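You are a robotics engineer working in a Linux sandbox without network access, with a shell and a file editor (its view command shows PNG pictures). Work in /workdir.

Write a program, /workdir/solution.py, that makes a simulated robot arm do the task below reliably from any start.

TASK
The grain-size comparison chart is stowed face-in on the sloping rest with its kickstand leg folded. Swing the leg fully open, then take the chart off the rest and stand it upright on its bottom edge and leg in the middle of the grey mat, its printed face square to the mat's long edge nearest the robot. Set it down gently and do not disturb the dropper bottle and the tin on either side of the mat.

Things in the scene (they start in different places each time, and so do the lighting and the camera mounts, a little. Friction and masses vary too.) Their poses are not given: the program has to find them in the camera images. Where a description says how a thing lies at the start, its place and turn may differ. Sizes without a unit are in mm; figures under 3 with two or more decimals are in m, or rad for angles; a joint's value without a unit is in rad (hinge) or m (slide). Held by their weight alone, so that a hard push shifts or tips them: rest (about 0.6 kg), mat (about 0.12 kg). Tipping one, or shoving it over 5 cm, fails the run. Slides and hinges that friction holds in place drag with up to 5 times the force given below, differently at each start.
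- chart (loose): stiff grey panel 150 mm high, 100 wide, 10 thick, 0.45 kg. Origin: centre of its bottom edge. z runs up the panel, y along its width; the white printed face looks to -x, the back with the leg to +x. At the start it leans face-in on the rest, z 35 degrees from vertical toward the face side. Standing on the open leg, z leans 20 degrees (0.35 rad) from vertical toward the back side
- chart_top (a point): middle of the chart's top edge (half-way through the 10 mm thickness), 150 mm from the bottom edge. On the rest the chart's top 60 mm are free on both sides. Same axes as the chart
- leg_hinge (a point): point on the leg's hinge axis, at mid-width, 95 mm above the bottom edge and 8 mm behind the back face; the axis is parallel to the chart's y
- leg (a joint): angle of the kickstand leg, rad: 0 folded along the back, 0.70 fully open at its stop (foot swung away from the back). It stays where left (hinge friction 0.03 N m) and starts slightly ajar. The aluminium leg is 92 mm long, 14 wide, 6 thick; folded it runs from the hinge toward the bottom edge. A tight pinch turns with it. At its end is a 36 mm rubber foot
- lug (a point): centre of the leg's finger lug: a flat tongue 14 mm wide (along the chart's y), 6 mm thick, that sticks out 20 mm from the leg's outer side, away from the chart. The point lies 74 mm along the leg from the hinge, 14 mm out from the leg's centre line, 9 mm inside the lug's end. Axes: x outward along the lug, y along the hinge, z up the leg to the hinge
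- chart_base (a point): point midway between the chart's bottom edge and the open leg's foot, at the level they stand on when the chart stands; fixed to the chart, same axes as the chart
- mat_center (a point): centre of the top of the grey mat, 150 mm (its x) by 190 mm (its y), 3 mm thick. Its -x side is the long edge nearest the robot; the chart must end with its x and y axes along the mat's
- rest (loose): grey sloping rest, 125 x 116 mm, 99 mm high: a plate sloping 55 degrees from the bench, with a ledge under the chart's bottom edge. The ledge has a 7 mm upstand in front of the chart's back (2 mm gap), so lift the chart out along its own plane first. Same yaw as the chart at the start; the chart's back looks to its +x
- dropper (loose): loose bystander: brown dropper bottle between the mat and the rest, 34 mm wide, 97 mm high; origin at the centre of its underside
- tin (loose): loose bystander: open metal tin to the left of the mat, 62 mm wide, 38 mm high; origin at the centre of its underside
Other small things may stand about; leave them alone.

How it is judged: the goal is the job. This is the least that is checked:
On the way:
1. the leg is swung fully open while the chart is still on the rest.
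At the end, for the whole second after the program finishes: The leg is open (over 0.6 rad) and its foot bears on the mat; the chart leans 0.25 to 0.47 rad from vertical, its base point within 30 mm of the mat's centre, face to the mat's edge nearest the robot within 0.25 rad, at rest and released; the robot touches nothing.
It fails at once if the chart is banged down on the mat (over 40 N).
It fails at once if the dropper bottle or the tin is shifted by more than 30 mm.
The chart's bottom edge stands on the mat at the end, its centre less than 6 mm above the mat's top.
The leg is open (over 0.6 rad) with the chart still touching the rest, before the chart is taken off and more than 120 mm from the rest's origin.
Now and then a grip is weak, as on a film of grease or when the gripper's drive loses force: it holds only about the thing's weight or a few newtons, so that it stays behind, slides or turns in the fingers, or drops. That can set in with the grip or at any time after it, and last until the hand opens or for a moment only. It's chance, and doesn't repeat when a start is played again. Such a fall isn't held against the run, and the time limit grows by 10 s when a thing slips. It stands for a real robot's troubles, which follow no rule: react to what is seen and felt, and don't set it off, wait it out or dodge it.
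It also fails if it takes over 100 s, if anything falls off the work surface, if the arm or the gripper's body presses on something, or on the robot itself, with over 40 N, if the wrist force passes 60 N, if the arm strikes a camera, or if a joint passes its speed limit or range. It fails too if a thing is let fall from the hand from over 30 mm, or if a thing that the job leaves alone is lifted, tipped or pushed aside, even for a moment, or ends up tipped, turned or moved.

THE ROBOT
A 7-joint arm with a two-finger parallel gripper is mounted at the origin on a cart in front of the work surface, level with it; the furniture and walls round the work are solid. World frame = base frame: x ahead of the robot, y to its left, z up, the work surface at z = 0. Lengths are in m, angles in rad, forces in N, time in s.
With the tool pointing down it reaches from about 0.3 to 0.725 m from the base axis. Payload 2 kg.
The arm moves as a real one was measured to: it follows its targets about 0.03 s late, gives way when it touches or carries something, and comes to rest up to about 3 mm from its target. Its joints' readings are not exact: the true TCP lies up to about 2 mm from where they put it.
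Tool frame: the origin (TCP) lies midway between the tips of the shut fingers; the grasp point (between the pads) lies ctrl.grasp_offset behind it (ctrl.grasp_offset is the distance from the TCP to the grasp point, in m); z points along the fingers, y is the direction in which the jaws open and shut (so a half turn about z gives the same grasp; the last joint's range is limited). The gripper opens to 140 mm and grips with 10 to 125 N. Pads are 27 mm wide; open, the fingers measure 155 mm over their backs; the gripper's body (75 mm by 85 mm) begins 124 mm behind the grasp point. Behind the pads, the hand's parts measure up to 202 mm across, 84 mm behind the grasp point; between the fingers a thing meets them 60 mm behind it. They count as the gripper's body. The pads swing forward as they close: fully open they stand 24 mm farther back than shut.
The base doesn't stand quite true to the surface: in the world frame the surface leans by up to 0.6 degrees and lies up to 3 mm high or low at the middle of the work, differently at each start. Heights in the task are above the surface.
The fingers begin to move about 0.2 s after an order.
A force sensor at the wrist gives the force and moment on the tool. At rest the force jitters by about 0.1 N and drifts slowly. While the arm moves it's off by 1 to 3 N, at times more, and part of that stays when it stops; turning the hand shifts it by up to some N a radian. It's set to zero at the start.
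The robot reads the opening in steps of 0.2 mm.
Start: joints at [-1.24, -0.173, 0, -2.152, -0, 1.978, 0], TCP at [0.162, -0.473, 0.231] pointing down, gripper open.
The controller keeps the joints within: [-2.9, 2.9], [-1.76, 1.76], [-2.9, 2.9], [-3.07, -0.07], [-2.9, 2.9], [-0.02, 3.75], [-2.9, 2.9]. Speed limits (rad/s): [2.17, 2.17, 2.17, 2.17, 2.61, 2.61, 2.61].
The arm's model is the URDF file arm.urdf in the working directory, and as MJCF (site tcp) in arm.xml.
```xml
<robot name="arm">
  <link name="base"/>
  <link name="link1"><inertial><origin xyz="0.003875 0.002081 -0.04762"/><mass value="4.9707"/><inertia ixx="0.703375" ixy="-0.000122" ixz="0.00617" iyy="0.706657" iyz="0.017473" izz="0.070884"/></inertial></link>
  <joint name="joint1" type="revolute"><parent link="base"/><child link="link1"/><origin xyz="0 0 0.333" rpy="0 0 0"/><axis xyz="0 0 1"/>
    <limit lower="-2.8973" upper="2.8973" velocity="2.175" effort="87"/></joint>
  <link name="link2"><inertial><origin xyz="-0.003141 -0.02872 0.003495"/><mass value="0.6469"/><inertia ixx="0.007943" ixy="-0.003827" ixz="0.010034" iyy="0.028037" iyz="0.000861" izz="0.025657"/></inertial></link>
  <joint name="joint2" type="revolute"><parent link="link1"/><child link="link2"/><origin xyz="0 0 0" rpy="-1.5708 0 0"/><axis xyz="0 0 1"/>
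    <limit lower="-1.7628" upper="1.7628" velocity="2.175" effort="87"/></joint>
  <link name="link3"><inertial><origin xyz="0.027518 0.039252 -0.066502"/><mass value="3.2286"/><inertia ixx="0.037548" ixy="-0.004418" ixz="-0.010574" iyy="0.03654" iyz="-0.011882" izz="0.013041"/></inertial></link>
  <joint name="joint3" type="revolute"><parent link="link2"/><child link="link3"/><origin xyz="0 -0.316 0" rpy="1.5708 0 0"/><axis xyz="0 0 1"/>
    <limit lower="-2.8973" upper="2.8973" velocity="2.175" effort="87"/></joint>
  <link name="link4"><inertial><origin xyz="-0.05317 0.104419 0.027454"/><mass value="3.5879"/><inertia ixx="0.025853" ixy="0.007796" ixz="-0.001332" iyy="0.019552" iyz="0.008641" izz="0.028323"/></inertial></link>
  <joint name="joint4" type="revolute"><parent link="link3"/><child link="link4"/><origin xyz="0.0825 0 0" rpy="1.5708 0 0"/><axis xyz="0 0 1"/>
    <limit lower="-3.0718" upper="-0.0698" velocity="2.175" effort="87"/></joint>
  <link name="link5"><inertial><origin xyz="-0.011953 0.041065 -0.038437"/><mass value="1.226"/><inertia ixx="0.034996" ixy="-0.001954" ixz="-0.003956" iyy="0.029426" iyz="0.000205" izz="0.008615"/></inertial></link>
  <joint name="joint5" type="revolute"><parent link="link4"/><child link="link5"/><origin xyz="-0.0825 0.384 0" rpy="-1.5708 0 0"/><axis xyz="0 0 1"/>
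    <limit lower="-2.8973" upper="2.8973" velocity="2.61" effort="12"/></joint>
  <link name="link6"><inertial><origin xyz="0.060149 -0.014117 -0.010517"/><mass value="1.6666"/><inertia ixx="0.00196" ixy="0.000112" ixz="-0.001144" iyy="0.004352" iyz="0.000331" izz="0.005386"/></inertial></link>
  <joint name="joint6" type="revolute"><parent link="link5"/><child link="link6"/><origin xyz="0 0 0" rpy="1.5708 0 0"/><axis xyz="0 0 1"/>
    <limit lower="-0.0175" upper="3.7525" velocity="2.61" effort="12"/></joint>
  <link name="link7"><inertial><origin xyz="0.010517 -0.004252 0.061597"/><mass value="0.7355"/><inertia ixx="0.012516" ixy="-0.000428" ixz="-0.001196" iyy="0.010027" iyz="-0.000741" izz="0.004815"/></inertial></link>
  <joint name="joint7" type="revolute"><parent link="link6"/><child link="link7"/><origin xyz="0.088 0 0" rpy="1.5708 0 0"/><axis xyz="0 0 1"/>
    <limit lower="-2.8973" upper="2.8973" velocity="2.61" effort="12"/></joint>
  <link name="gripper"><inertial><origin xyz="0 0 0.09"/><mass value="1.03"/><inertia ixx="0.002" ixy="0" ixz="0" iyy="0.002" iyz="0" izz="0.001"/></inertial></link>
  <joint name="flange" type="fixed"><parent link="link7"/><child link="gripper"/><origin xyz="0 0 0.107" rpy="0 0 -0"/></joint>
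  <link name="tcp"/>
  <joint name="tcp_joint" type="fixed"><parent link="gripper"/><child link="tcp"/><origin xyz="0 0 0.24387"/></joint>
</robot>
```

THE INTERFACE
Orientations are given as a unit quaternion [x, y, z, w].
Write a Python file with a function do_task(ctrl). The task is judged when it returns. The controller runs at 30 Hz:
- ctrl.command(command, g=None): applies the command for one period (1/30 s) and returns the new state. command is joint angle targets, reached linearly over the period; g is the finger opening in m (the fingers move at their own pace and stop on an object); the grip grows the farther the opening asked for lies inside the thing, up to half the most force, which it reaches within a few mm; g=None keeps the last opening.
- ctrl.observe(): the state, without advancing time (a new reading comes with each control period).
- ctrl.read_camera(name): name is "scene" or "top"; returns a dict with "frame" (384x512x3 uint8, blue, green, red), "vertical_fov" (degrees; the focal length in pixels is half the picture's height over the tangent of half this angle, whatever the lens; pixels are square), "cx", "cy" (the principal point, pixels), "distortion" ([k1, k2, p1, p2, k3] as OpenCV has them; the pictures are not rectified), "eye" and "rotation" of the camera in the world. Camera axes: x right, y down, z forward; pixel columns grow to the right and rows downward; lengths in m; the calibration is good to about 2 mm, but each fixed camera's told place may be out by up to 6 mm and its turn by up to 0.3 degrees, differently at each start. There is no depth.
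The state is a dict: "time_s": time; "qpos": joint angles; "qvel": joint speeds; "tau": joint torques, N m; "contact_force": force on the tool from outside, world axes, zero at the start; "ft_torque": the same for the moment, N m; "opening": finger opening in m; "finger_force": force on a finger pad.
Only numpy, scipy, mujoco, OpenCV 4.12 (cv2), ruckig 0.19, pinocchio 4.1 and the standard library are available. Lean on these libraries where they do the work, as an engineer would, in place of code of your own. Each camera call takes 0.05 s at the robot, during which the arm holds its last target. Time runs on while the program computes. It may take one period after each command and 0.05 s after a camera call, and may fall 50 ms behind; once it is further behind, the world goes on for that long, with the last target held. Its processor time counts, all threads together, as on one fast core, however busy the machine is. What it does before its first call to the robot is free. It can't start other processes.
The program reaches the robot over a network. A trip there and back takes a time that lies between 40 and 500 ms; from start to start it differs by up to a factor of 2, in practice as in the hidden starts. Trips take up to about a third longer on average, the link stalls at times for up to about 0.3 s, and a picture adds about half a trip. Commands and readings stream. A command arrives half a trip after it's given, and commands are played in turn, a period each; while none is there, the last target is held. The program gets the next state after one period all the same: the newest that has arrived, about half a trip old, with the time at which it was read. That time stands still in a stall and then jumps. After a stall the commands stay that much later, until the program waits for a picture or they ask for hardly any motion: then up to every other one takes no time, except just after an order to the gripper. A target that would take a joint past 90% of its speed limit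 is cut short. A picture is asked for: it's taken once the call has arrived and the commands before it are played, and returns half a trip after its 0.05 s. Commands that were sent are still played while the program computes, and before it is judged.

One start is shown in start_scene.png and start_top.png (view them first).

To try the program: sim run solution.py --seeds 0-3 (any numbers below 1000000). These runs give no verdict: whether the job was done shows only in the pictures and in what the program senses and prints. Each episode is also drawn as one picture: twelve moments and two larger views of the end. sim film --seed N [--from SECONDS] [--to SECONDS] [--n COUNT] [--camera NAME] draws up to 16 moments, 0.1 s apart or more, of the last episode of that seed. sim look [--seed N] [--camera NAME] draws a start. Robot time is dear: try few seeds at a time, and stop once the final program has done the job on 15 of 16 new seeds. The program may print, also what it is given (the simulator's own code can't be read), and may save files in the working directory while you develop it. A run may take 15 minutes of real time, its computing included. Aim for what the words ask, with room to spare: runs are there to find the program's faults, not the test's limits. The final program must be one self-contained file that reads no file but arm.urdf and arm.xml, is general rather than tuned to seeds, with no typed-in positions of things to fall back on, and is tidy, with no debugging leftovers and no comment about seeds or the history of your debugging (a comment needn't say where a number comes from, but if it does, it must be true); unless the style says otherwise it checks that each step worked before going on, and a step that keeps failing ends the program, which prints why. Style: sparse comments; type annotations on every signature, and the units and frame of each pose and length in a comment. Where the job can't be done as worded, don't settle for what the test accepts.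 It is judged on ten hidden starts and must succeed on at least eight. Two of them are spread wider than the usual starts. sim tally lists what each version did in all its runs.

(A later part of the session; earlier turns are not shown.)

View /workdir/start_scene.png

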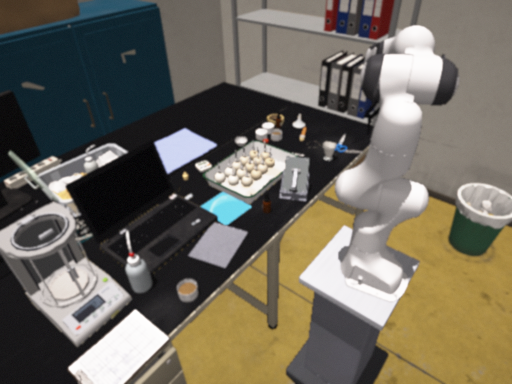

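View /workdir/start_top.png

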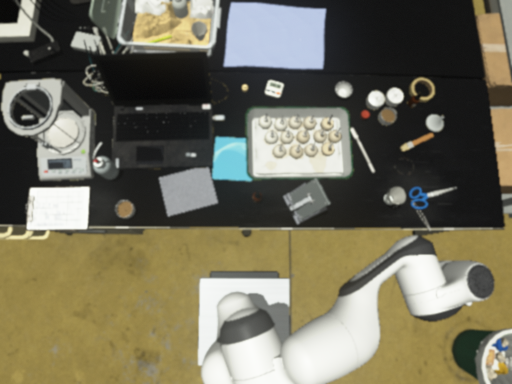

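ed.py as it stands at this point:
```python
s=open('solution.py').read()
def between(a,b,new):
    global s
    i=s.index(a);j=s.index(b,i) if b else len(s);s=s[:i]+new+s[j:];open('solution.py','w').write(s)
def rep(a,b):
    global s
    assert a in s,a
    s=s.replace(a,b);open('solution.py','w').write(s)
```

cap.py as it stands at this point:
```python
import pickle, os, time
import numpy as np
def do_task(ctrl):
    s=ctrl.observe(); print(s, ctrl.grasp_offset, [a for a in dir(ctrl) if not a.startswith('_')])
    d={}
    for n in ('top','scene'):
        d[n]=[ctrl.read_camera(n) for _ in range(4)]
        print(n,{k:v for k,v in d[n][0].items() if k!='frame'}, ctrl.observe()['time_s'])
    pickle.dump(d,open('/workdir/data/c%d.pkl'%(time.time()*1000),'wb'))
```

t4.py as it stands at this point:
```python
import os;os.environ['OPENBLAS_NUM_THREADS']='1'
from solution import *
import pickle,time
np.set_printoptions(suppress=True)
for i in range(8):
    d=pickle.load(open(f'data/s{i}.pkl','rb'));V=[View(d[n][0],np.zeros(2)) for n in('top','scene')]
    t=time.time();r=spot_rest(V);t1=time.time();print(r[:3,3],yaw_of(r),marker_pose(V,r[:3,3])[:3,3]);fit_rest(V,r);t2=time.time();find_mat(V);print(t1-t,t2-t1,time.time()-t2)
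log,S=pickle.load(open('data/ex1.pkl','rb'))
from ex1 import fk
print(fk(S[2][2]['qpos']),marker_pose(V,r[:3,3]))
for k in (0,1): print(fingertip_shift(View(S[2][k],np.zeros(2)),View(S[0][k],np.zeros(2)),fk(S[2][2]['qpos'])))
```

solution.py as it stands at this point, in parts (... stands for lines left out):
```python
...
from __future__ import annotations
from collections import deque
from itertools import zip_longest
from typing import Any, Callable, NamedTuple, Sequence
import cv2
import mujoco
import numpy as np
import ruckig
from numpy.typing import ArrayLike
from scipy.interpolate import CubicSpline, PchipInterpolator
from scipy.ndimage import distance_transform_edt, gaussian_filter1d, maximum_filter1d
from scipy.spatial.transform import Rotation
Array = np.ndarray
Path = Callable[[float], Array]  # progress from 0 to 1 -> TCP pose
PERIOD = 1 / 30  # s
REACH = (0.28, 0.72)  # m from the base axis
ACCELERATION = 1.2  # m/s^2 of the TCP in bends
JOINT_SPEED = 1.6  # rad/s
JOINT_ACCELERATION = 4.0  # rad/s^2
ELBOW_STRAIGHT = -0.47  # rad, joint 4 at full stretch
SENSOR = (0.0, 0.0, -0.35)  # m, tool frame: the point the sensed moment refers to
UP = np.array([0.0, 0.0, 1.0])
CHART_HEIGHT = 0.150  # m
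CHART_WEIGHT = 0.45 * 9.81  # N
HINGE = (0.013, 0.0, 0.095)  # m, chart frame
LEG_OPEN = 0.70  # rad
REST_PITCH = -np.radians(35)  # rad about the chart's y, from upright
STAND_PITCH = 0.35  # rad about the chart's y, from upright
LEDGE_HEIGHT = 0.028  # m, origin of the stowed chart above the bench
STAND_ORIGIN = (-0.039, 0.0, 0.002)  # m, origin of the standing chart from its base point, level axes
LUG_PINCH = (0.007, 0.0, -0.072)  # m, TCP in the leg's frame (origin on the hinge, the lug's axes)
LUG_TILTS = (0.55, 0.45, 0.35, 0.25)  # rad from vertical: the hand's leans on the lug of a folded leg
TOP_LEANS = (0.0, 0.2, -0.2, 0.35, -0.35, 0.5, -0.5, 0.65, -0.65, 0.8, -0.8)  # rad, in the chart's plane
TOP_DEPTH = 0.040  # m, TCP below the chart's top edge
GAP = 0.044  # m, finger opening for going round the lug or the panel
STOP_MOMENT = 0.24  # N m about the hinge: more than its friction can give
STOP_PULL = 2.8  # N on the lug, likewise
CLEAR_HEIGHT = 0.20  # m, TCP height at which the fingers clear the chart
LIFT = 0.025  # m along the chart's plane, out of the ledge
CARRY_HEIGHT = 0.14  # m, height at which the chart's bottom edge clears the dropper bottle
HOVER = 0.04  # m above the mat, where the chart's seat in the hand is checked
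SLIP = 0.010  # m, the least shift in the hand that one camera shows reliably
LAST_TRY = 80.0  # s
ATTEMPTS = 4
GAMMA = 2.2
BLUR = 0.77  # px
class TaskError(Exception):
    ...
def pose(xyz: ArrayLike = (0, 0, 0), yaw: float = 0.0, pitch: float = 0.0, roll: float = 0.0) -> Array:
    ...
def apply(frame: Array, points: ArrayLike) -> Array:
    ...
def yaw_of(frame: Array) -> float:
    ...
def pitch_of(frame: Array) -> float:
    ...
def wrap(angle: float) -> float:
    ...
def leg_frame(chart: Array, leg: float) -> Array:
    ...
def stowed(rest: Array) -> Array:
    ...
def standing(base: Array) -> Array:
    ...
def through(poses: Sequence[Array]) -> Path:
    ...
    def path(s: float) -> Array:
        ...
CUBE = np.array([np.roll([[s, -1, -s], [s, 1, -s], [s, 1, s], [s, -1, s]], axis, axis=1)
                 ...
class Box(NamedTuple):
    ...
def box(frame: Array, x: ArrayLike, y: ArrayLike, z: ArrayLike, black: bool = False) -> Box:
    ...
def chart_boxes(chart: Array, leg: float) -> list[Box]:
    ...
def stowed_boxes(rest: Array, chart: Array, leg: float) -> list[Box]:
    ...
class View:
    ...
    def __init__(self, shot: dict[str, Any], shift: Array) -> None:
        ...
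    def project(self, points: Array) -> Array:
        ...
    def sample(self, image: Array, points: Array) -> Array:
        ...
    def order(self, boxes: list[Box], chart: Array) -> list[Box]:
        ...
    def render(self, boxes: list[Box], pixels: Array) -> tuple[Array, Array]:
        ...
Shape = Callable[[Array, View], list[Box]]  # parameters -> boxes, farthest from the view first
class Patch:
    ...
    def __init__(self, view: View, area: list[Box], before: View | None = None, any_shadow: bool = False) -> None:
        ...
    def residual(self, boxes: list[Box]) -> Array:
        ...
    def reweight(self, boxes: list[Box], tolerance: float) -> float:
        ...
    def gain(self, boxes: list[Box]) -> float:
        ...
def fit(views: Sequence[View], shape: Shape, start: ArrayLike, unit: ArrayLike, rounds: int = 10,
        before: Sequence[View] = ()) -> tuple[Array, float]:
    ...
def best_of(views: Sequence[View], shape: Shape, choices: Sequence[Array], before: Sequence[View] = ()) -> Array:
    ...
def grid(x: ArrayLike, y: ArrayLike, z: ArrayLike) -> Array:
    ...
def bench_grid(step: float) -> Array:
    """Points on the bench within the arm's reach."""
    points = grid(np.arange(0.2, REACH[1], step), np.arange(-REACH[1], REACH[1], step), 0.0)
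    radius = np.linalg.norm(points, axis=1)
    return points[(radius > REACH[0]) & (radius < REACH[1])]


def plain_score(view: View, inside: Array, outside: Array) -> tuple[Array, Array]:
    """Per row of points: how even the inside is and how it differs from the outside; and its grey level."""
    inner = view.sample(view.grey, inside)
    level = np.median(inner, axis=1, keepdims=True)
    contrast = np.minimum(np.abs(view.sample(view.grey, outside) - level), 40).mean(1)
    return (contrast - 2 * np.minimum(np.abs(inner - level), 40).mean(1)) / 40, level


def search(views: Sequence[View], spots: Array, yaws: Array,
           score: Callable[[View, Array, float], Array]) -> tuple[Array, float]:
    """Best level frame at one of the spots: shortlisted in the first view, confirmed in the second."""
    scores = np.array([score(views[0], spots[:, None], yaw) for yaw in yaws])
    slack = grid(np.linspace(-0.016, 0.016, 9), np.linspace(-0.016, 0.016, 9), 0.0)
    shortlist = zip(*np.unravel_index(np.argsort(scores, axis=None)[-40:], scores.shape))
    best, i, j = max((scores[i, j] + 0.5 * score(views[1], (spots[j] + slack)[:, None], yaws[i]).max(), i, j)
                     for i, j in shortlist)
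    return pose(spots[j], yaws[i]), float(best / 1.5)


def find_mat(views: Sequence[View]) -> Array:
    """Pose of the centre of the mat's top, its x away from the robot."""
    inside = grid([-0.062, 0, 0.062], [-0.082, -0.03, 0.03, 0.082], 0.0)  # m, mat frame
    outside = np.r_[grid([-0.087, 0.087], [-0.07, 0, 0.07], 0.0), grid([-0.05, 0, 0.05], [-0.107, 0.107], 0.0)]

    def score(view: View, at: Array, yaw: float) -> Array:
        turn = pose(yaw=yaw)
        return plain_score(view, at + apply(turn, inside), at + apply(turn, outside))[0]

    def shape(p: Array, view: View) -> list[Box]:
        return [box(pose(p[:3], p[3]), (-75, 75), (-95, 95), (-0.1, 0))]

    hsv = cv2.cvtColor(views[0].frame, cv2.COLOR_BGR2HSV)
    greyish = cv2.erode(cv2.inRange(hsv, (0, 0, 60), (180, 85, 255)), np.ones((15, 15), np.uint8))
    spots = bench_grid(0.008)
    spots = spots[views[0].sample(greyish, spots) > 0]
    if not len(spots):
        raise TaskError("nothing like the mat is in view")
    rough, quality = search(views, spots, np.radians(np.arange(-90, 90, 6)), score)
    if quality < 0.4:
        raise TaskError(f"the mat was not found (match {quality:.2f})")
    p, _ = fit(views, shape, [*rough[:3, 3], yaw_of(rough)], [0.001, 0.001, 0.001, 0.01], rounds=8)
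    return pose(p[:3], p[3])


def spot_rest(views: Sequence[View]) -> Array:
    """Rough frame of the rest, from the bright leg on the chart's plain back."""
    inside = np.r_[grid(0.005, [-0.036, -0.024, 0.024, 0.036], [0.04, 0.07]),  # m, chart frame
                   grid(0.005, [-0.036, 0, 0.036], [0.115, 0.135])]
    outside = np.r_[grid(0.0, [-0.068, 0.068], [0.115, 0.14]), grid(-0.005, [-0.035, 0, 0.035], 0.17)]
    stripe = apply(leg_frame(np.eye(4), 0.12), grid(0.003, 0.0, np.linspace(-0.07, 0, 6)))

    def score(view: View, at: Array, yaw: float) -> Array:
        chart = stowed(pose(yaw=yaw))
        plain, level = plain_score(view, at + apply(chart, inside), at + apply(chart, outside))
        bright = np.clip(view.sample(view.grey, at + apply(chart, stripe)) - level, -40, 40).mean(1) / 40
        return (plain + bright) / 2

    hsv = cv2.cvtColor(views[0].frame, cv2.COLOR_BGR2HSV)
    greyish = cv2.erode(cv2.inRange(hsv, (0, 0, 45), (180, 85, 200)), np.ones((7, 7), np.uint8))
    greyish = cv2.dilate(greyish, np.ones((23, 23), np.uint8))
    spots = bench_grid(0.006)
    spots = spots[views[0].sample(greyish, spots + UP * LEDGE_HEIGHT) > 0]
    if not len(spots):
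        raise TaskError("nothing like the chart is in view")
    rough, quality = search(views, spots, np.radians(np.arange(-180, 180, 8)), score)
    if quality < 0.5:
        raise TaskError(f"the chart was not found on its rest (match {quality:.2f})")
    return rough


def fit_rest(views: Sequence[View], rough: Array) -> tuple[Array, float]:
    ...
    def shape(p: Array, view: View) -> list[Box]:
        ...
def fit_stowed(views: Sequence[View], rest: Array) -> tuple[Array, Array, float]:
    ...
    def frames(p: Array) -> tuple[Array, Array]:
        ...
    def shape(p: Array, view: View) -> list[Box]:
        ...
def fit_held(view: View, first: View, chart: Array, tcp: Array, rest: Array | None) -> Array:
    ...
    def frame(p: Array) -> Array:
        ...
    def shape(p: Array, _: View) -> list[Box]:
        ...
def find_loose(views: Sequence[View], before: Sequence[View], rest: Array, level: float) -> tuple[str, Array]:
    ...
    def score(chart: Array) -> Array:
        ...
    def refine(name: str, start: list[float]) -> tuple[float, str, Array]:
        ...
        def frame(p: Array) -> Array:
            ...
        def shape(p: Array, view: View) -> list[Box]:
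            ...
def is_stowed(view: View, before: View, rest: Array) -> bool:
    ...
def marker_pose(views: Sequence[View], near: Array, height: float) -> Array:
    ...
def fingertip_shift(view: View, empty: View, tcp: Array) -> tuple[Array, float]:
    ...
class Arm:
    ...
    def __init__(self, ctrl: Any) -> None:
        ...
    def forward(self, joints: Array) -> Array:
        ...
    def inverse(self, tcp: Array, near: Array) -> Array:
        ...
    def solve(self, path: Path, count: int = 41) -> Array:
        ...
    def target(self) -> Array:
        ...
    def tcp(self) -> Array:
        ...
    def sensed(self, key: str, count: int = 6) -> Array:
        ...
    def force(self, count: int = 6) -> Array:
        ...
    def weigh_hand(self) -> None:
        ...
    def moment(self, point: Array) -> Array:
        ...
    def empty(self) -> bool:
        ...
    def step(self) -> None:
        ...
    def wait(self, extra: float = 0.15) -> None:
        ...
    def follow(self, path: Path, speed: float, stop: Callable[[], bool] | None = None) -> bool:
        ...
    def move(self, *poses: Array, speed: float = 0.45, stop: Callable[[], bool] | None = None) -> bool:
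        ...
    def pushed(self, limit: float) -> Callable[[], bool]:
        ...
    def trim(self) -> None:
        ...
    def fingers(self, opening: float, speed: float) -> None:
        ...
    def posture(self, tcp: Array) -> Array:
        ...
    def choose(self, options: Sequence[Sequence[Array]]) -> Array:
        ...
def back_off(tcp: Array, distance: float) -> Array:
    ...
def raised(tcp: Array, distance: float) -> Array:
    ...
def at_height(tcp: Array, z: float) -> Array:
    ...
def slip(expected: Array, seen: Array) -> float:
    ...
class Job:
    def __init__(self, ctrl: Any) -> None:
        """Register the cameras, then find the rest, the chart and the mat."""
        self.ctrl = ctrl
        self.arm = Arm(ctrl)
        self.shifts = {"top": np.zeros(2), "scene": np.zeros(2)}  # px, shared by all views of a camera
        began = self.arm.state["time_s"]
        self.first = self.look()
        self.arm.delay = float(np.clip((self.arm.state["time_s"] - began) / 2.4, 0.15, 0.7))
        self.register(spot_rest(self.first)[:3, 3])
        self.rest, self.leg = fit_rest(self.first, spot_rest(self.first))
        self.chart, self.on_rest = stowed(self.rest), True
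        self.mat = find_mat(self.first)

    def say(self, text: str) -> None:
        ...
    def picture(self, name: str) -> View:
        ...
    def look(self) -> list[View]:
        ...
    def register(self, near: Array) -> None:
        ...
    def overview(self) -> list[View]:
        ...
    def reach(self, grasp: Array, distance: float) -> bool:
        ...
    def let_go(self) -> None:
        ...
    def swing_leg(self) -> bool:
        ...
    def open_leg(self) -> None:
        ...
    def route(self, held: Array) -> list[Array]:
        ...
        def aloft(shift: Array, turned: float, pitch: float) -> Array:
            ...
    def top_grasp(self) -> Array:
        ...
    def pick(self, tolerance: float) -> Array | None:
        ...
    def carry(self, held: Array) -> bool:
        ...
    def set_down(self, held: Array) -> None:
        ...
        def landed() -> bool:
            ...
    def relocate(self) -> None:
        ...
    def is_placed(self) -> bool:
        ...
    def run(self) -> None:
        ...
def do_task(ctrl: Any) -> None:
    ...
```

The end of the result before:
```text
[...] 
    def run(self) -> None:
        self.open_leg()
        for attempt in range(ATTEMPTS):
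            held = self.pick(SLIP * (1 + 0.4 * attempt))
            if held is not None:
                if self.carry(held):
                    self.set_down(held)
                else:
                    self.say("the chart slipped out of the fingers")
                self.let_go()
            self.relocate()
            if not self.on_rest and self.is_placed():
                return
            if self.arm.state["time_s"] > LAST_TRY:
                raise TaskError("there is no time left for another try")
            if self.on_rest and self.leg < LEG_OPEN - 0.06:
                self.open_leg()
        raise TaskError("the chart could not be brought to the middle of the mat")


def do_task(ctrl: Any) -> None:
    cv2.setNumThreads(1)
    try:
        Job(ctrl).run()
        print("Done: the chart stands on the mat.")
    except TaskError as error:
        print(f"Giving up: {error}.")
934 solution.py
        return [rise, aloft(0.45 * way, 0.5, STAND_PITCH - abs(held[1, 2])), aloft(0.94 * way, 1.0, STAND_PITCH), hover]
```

```bash
cd /workdir; python3 - <<'E'
from ed import *
rep('''        return plain_score(view, at + apply(turn, inside), at + apply(turn, outside))[0]
''','''        inner, outer = (view.sample(view.grey, at + apply(turn, points)) for points in (inside, outside))
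        bench = np.median(outer, axis=1, keepdims=True)
        return (np.clip(inner - bench, -30, 30).mean(1) - np.clip(outer - bench - 8, 0, 30).mean(1)) / 30
''')
between('def plain_score','def search','')
between('        plain, level = plain_score','    hsv = cv2.cvtColor(views[0].frame, cv2.COLOR_BGR2HSV)\n    greyish = cv2.erode(cv2.inRange(hsv, (0, 0, 45)','''        back, around, leg = (view.sample(view.grey, at + apply(chart, p)) for p in (inside, outside, stripe))
        level = np.median(back, axis=1, keepdims=True)
        uneven, outline = (np.minimum(np.abs(grey - level), 40).mean(1) for grey in (back, around))
        return (outline - 2 * uneven + np.clip(leg - level, -40, 40).mean(1)) / 80

''')
rep('(0, 0, 60), (180, 85, 255)','(0, 0, 50), (180, 85, 255)')
E
grep -n '^def \|^class ' solution.py | tr '\n' ' ' | sed 's/([^:]*:[^)]*)//g' | cut -c1-1500; echo; for i in $(seq 36 99); do sim look --seed $i --camera top; done >> /tmp/l; cat > t9.py <<'E'
import os;os.environ['OPENBLAS_NUM_THREADS']='1'
from solution import *
import solution,pickle
cal=pickle.load(open('data/s0.pkl','rb'))['top'][0];Q=[];s0=search
def srch(*a): r=s0(*a);Q.append(r[1]);return r
solution.search=srch;T=[]
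for i,l in enumerate(open('/tmp/l')):
    im=cv2.imread(l.split()[-1]);v=View({**cal,'frame':im},np.zeros(2));im=im.copy()
    try:
        R=spot_rest([v,v]);M=find_mat([v,v])
        for b in (chart_boxes(stowed(R),0)[1],box(M,(-75,75),(-95,95),(0,1))): cv2.polylines(im,np.rint(v.project(b.faces[[1,5]])).astype(np.int32),True,(0,255,0))
    except TaskError as e: print(i+20,e)
    if min(Q[-2:])<.8: print(i+20,np.round(Q[-2:],2))
    im=im[140:245,130:380].copy();cv2.putText(im,str(i+20),(2,12),0,.45,(0,255,255));T.append(im)
cv2.imwrite('z.png',np.vstack([np.hstack(T[i:i+8]) for i in range(0,80,8)]))
E
python3 t9.py
```

View /workdir/z.png

```text
61:class TaskError, yaw: float = 0.0, pitch: float = 0.0, roll: float = 0.0) -> Array: 74:def apply -> Array: 78:def yaw_of -> float: 82:def pitch_of -> float: 86:def wrap -> float: 90:def leg_frame -> Array: 94:def stowed -> Array: 99:def standing -> Array: 104:def through -> Path: 129:class Box -> Box: 140:def chart_boxes -> list[Box]: 148:def stowed_boxes -> list[Box]: 159:class View: 213:class Patch: 269:def fit) -> Array: 297:def grid -> Array: 301:def bench_grid -> Array: 308:def search -> Array: 346:def spot_rest -> Array: 373:def fit_rest -> tuple[Array, float]: 389:def fit_stowed -> tuple[Array, Array, float]: 406:def fit_held -> Array: 427:def find_loose -> tuple[str, Array]: 475:def is_stowed -> bool: 482:def marker_pose -> Array: 491:def fingertip_shift -> tuple[Array, float]: 508:class Arm: 679:def back_off -> Array: 683:def raised -> Array: 687:def at_height -> Array: 691:def slip -> float: 697:class Job: 923:def do_task -> None: 

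25 [0.76 0.94]
70 [0.73 0.92]
94 [0.78 1.  ]
```

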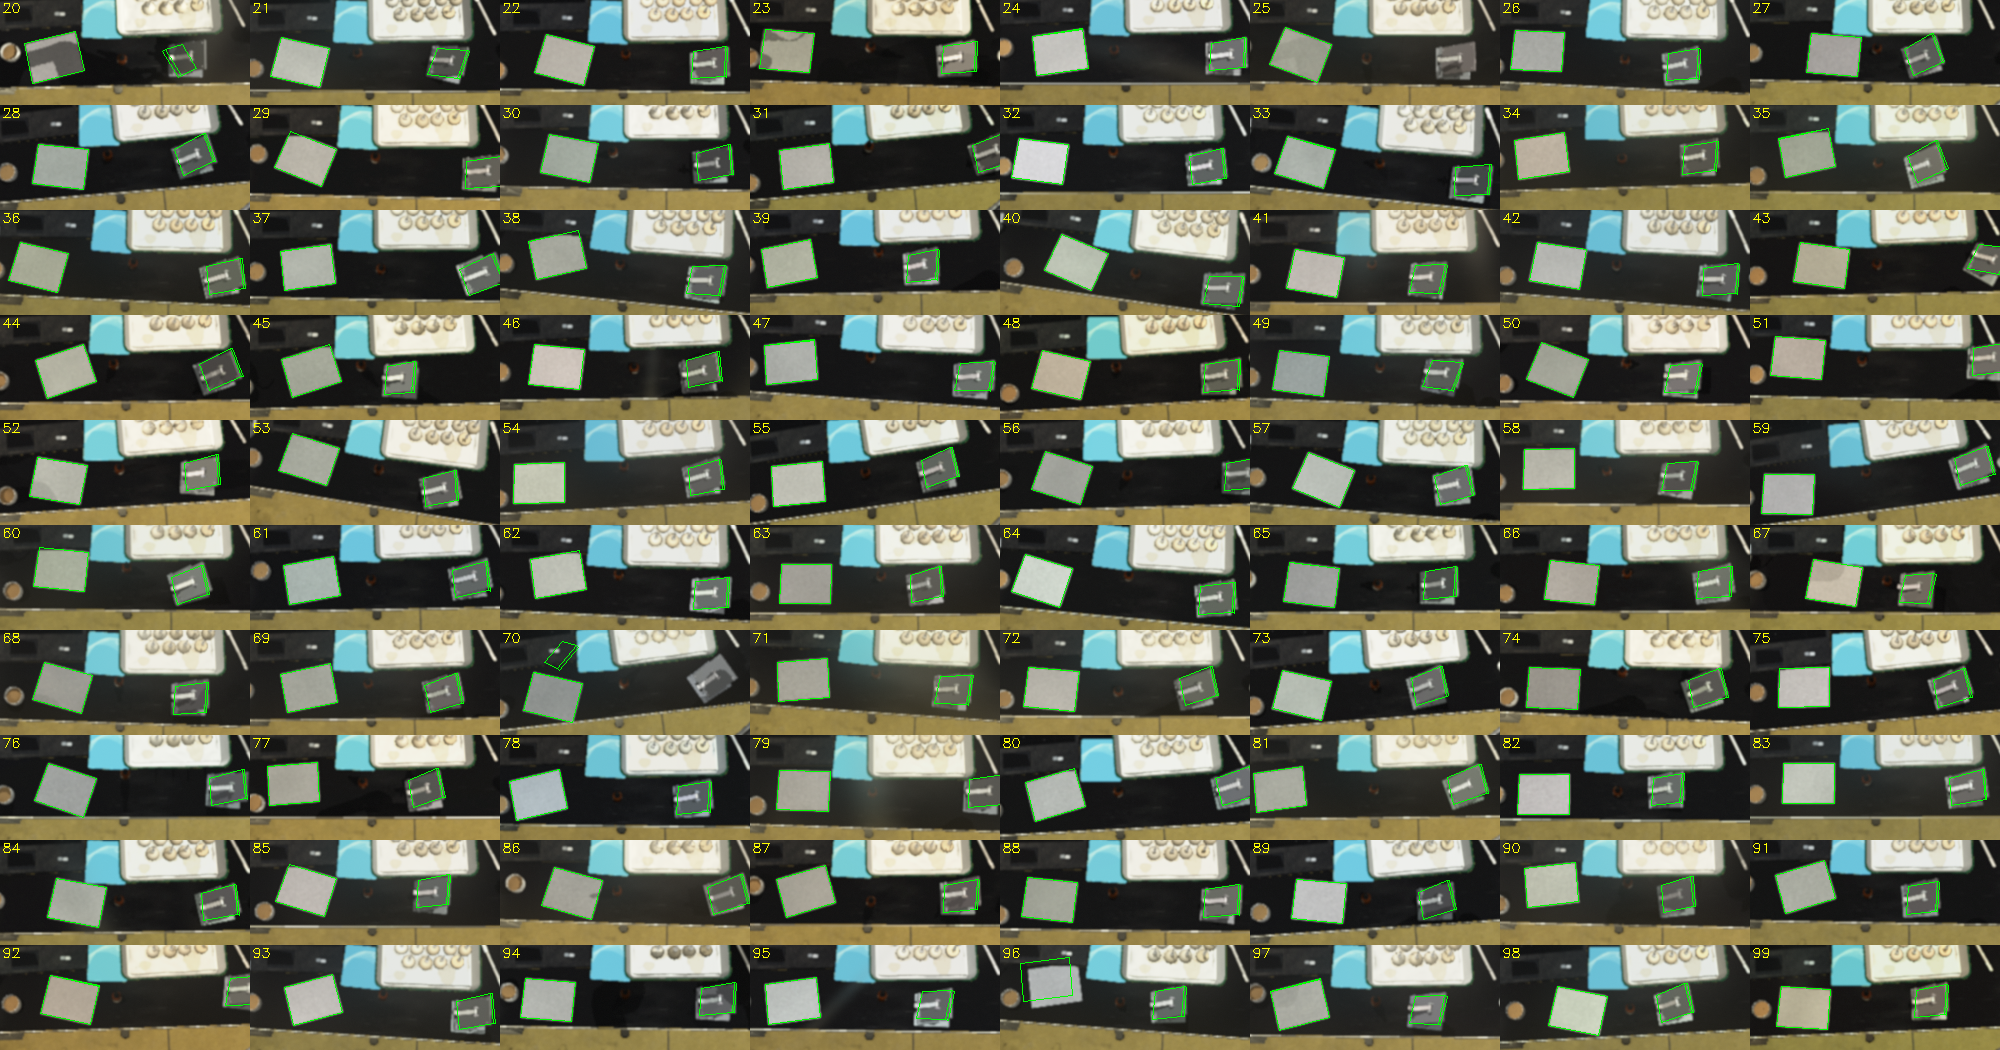

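```bash
cd /workdir; python3 - <<'E'
from ed import *
between('def search(','def find_mat','''def search(views: Sequence[View], spots: Array, yaws: Array, score: Callable[[View, Array, float], Array],
           slack: float) -> tuple[Array, float]:
    """Best level frame at one of the spots, and its score; the second view may be off by `slack` (m)."""
    scores = np.array([score(views[0], spots[:, None], yaw) for yaw in yaws])
    shortlist = scores >= np.sort(scores, axis=None)[-2000:][0]
    offsets = grid(np.linspace(-slack, slack, 5), np.linspace(-slack, slack, 5), 0.0)
    second = np.full_like(scores, -np.inf)
    for row, chosen, yaw in zip(second, shortlist, yaws):
        if chosen.any():
            near = (spots[chosen, None] + offsets).reshape(-1, 1, 3)
            row[chosen] = score(views[1], near, yaw).reshape(-1, len(offsets)).max(1)
    i, j = np.unravel_index(np.argmax(scores + second), scores.shape)
    return pose(spots[j], yaws[i]), float(scores[i, j] + second[i, j]) / 2


''')
rep('np.arange(-90, 90, 6)), score)','np.arange(-90, 90, 6)), score, 0.004)')
rep('np.arange(-180, 180, 8)), score)','np.arange(-180, 180, 8)), score, slack)')
rep('def spot_rest(views: Sequence[View])','def spot_rest(views: Sequence[View], slack: float)')
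rep('self.register(spot_rest(self.first)','self.register(spot_rest(self.first, 0.014)')
rep('fit_rest(self.first, spot_rest(self.first))','fit_rest(self.first, spot_rest(self.first, 0.003))')
rep('''    p, _ = fit(views, shape, [*rough[:3, 3], yaw_of(rough)], [0.001, 0.001, 0.001, 0.01], rounds=8)
''','''    p, _ = fit(views, shape, [*rough[:3, 3], yaw_of(rough)], [0.001, 0.001, 0.001, 0.01])
''')
E
cat > cap.py <<'E'
import pickle
def do_task(ctrl):
    d={n:[ctrl.read_camera(n)] for n in ('top','scene')};n='%05d'%(d['top'][0]['eye'][0]*1e7%1e5);print(n)
    pickle.dump(d,open(f'/workdir/data/s{n}.pkl','wb'))
E
sim run cap.py --seeds 20,23,25,43,70,71,79,90,94,96 | grep -v 'peaks\|printed' | paste - -; cat > t10.py <<'E'
import os;os.environ['OPENBLAS_NUM_THREADS']='1'
from solution import *
import solution,pickle,glob
np.set_printoptions(suppress=True,precision=3,linewidth=200)
Q=[];s0=search;f0=fit
def srch(*a): r=s0(*a);Q.append(r[1]);return r
def ft(*a,**k): r=f0(*a,**k);Q.append(r[1]);return r
solution.search=srch;solution.fit=ft;T=[]
for f in sorted(glob.glob('data/s?????.pkl'))+sorted(glob.glob('data/s?.pkl')):
    d=pickle.load(open(f,'rb'));V=[View(d[n][0],np.zeros(2)) for n in('top','scene')];Q.clear()
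    r=spot_rest(V,.014);M=find_mat(V)
    try:R,leg=fit_rest(V,r)
    except TaskError as e: print(e);R,leg=r,0
    print(f,np.array(Q),np.array([*r[:2,3],yaw_of(r)]),np.array([*R[:3,3],yaw_of(R),leg]),M[:3,3])
    for v in V:
        for B,c,h in ((chart_boxes(stowed(R),leg)[1::3],apply(stowed(R),(0,0,.06)),32),([box(M,(-75,75),(-95,95),(0,1))],M[:3,3],48)):
            c=np.rint(v.project(c)).astype(int)-h;im=cv2.resize(v.frame[c[1]:c[1]+2*h,c[0]:c[0]+2*h],(250,250),interpolation=cv2.INTER_CUBIC)
            for b in B: cv2.polylines(im,((v.project(b.faces[[1,5]])-c+.5)*125/h).astype(np.int32),True,(0,255,0))
            T.append(im)
cv2.imwrite('z.png',np.vstack([np.hstack(T[i:i+8]) for i in range(0,40,8)]))
E
python3 t10.py
```

View /workdir/z.png

```text
seed 20: ran (2.07 s)	    61140
seed 23: ran (2.44 s)	    64180
seed 25: ran (2.31 s)	    07704
seed 43: ran (2.07 s)	    74144
seed 70: ran (2.18 s)	    58425
seed 71: ran (1.97 s)	    41757
seed 79: ran (2.26 s)	    84087
seed 90: ran (2.5 s)	    71767
seed 94: ran (2.04 s)	    38721
seed 96: ran (2.21 s)	    18306
10 run	
data/s07704.pkl [ 0.721  0.943  5.494 12.609 10.999] [ 0.416 -0.276  1.326] [ 0.409 -0.283 -0.004  1.573  0.21 ] [ 0.429  0.237 -0.002]
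data/s18306.pkl [0.954 0.961 8.935 6.827 6.826] [ 0.416 -0.144  1.466] [ 0.418 -0.145 -0.     1.659  0.116] [ 0.476  0.238 -0.002]
data/s38721.pkl [ 0.76   0.928  4.947 10.124 10.112] [ 0.428 -0.288  1.466] [ 0.424 -0.287  0.005  1.525  0.044] [0.432 0.278 0.004]
data/s41757.pkl [0.944 0.982 6.172 6.731 6.677] [ 0.416 -0.246  1.466] [ 0.415 -0.248  0.005  1.525  0.103] [0.43  0.249 0.005]
data/s58425.pkl [ 0.539  0.917  2.981 12.353 13.117] [ 0.422 -0.504 -0.768] [ 0.44  -0.51  -0.004 -0.648  0.   ] [0.431 0.232 0.001]
data/s61140.pkl [ 0.831  0.954 18.662  6.079  6.079] [ 0.422 -0.222  1.466] [ 0.416 -0.218  0.008  1.527  0.134] [0.44  0.221 0.005]
data/s64180.pkl [ 0.921  0.875 15.086  8.139  8.139] [ 0.422 -0.294  1.466] [ 0.42  -0.296 -0.     1.616  0.1  ] [ 0.449  0.286 -0.005]
data/s71767.pkl [0.943 0.974 5.958 5.985 5.939] [ 0.428 -0.174  1.606] [ 0.427 -0.179  0.005  1.686  0.097] [0.477 0.229 0.   ]
data/s74144.pkl [0.915 0.911 4.349 6.109 6.096] [ 0.458 -0.378  1.047] [ 0.457 -0.387 -0.004  1.028  0.143] [0.442 0.182 0.003]
data/s84087.pkl [0.974 0.932 7.214 6.267 6.259] [ 0.458 -0.378  1.326] [ 0.453 -0.37   0.008  1.497  0.21 ] [0.457 0.23  0.006]
data/s0.pkl [ 0.972  0.918 10.027  6.794  6.794] [ 0.44  -0.198  1.466] [ 0.43  -0.205 -0.008  1.719  0.156] [0.45  0.211 0.001]
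data/s1.pkl [0.967 0.89  5.498 5.46  5.46 ] [ 0.392 -0.264  2.025] [ 0.401 -0.268  0.001  2.04   0.193] [0.436 0.207 0.005]
what looked like the chart on its rest does not have its shape
data/s2.pkl [0.944 0.958 5.066 5.298 5.298] [ 0.416 -0.24   1.606] [ 0.416 -0.24   0.     1.606  0.   ] [ 0.442  0.279 -0.009]
data/s3.pkl [0.98  0.875 9.719 5.688 5.687] [ 0.416 -0.3    1.606] [ 0.42  -0.301 -0.002  1.682  0.138] [0.446 0.279 0.005]
data/s4.pkl [0.98  0.958 6.841 7.172 7.173] [ 0.434 -0.186  1.466] [ 0.424 -0.188  0.01   1.613  0.174] [0.434 0.235 0.005]
data/s5.pkl [ 0.967  0.807 10.515  6.91   6.91 ] [ 0.446 -0.174  1.466] [ 0.453 -0.177  0.006  1.4    0.032] [ 0.432  0.138 -0.001]
data/s6.pkl [ 0.946  0.94  11.67   6.532  6.532] [ 0.422 -0.264  1.466] [ 0.43  -0.265  0.005  1.522  0.109] [ 0.448  0.211 -0.001]
data/s7.pkl [0.985 0.997 6.983 6.097 6.097] [ 0.44  -0.216  1.466] [ 0.433 -0.219 -0.009  1.589  0.151] [0.433 0.25  0.   ]
```

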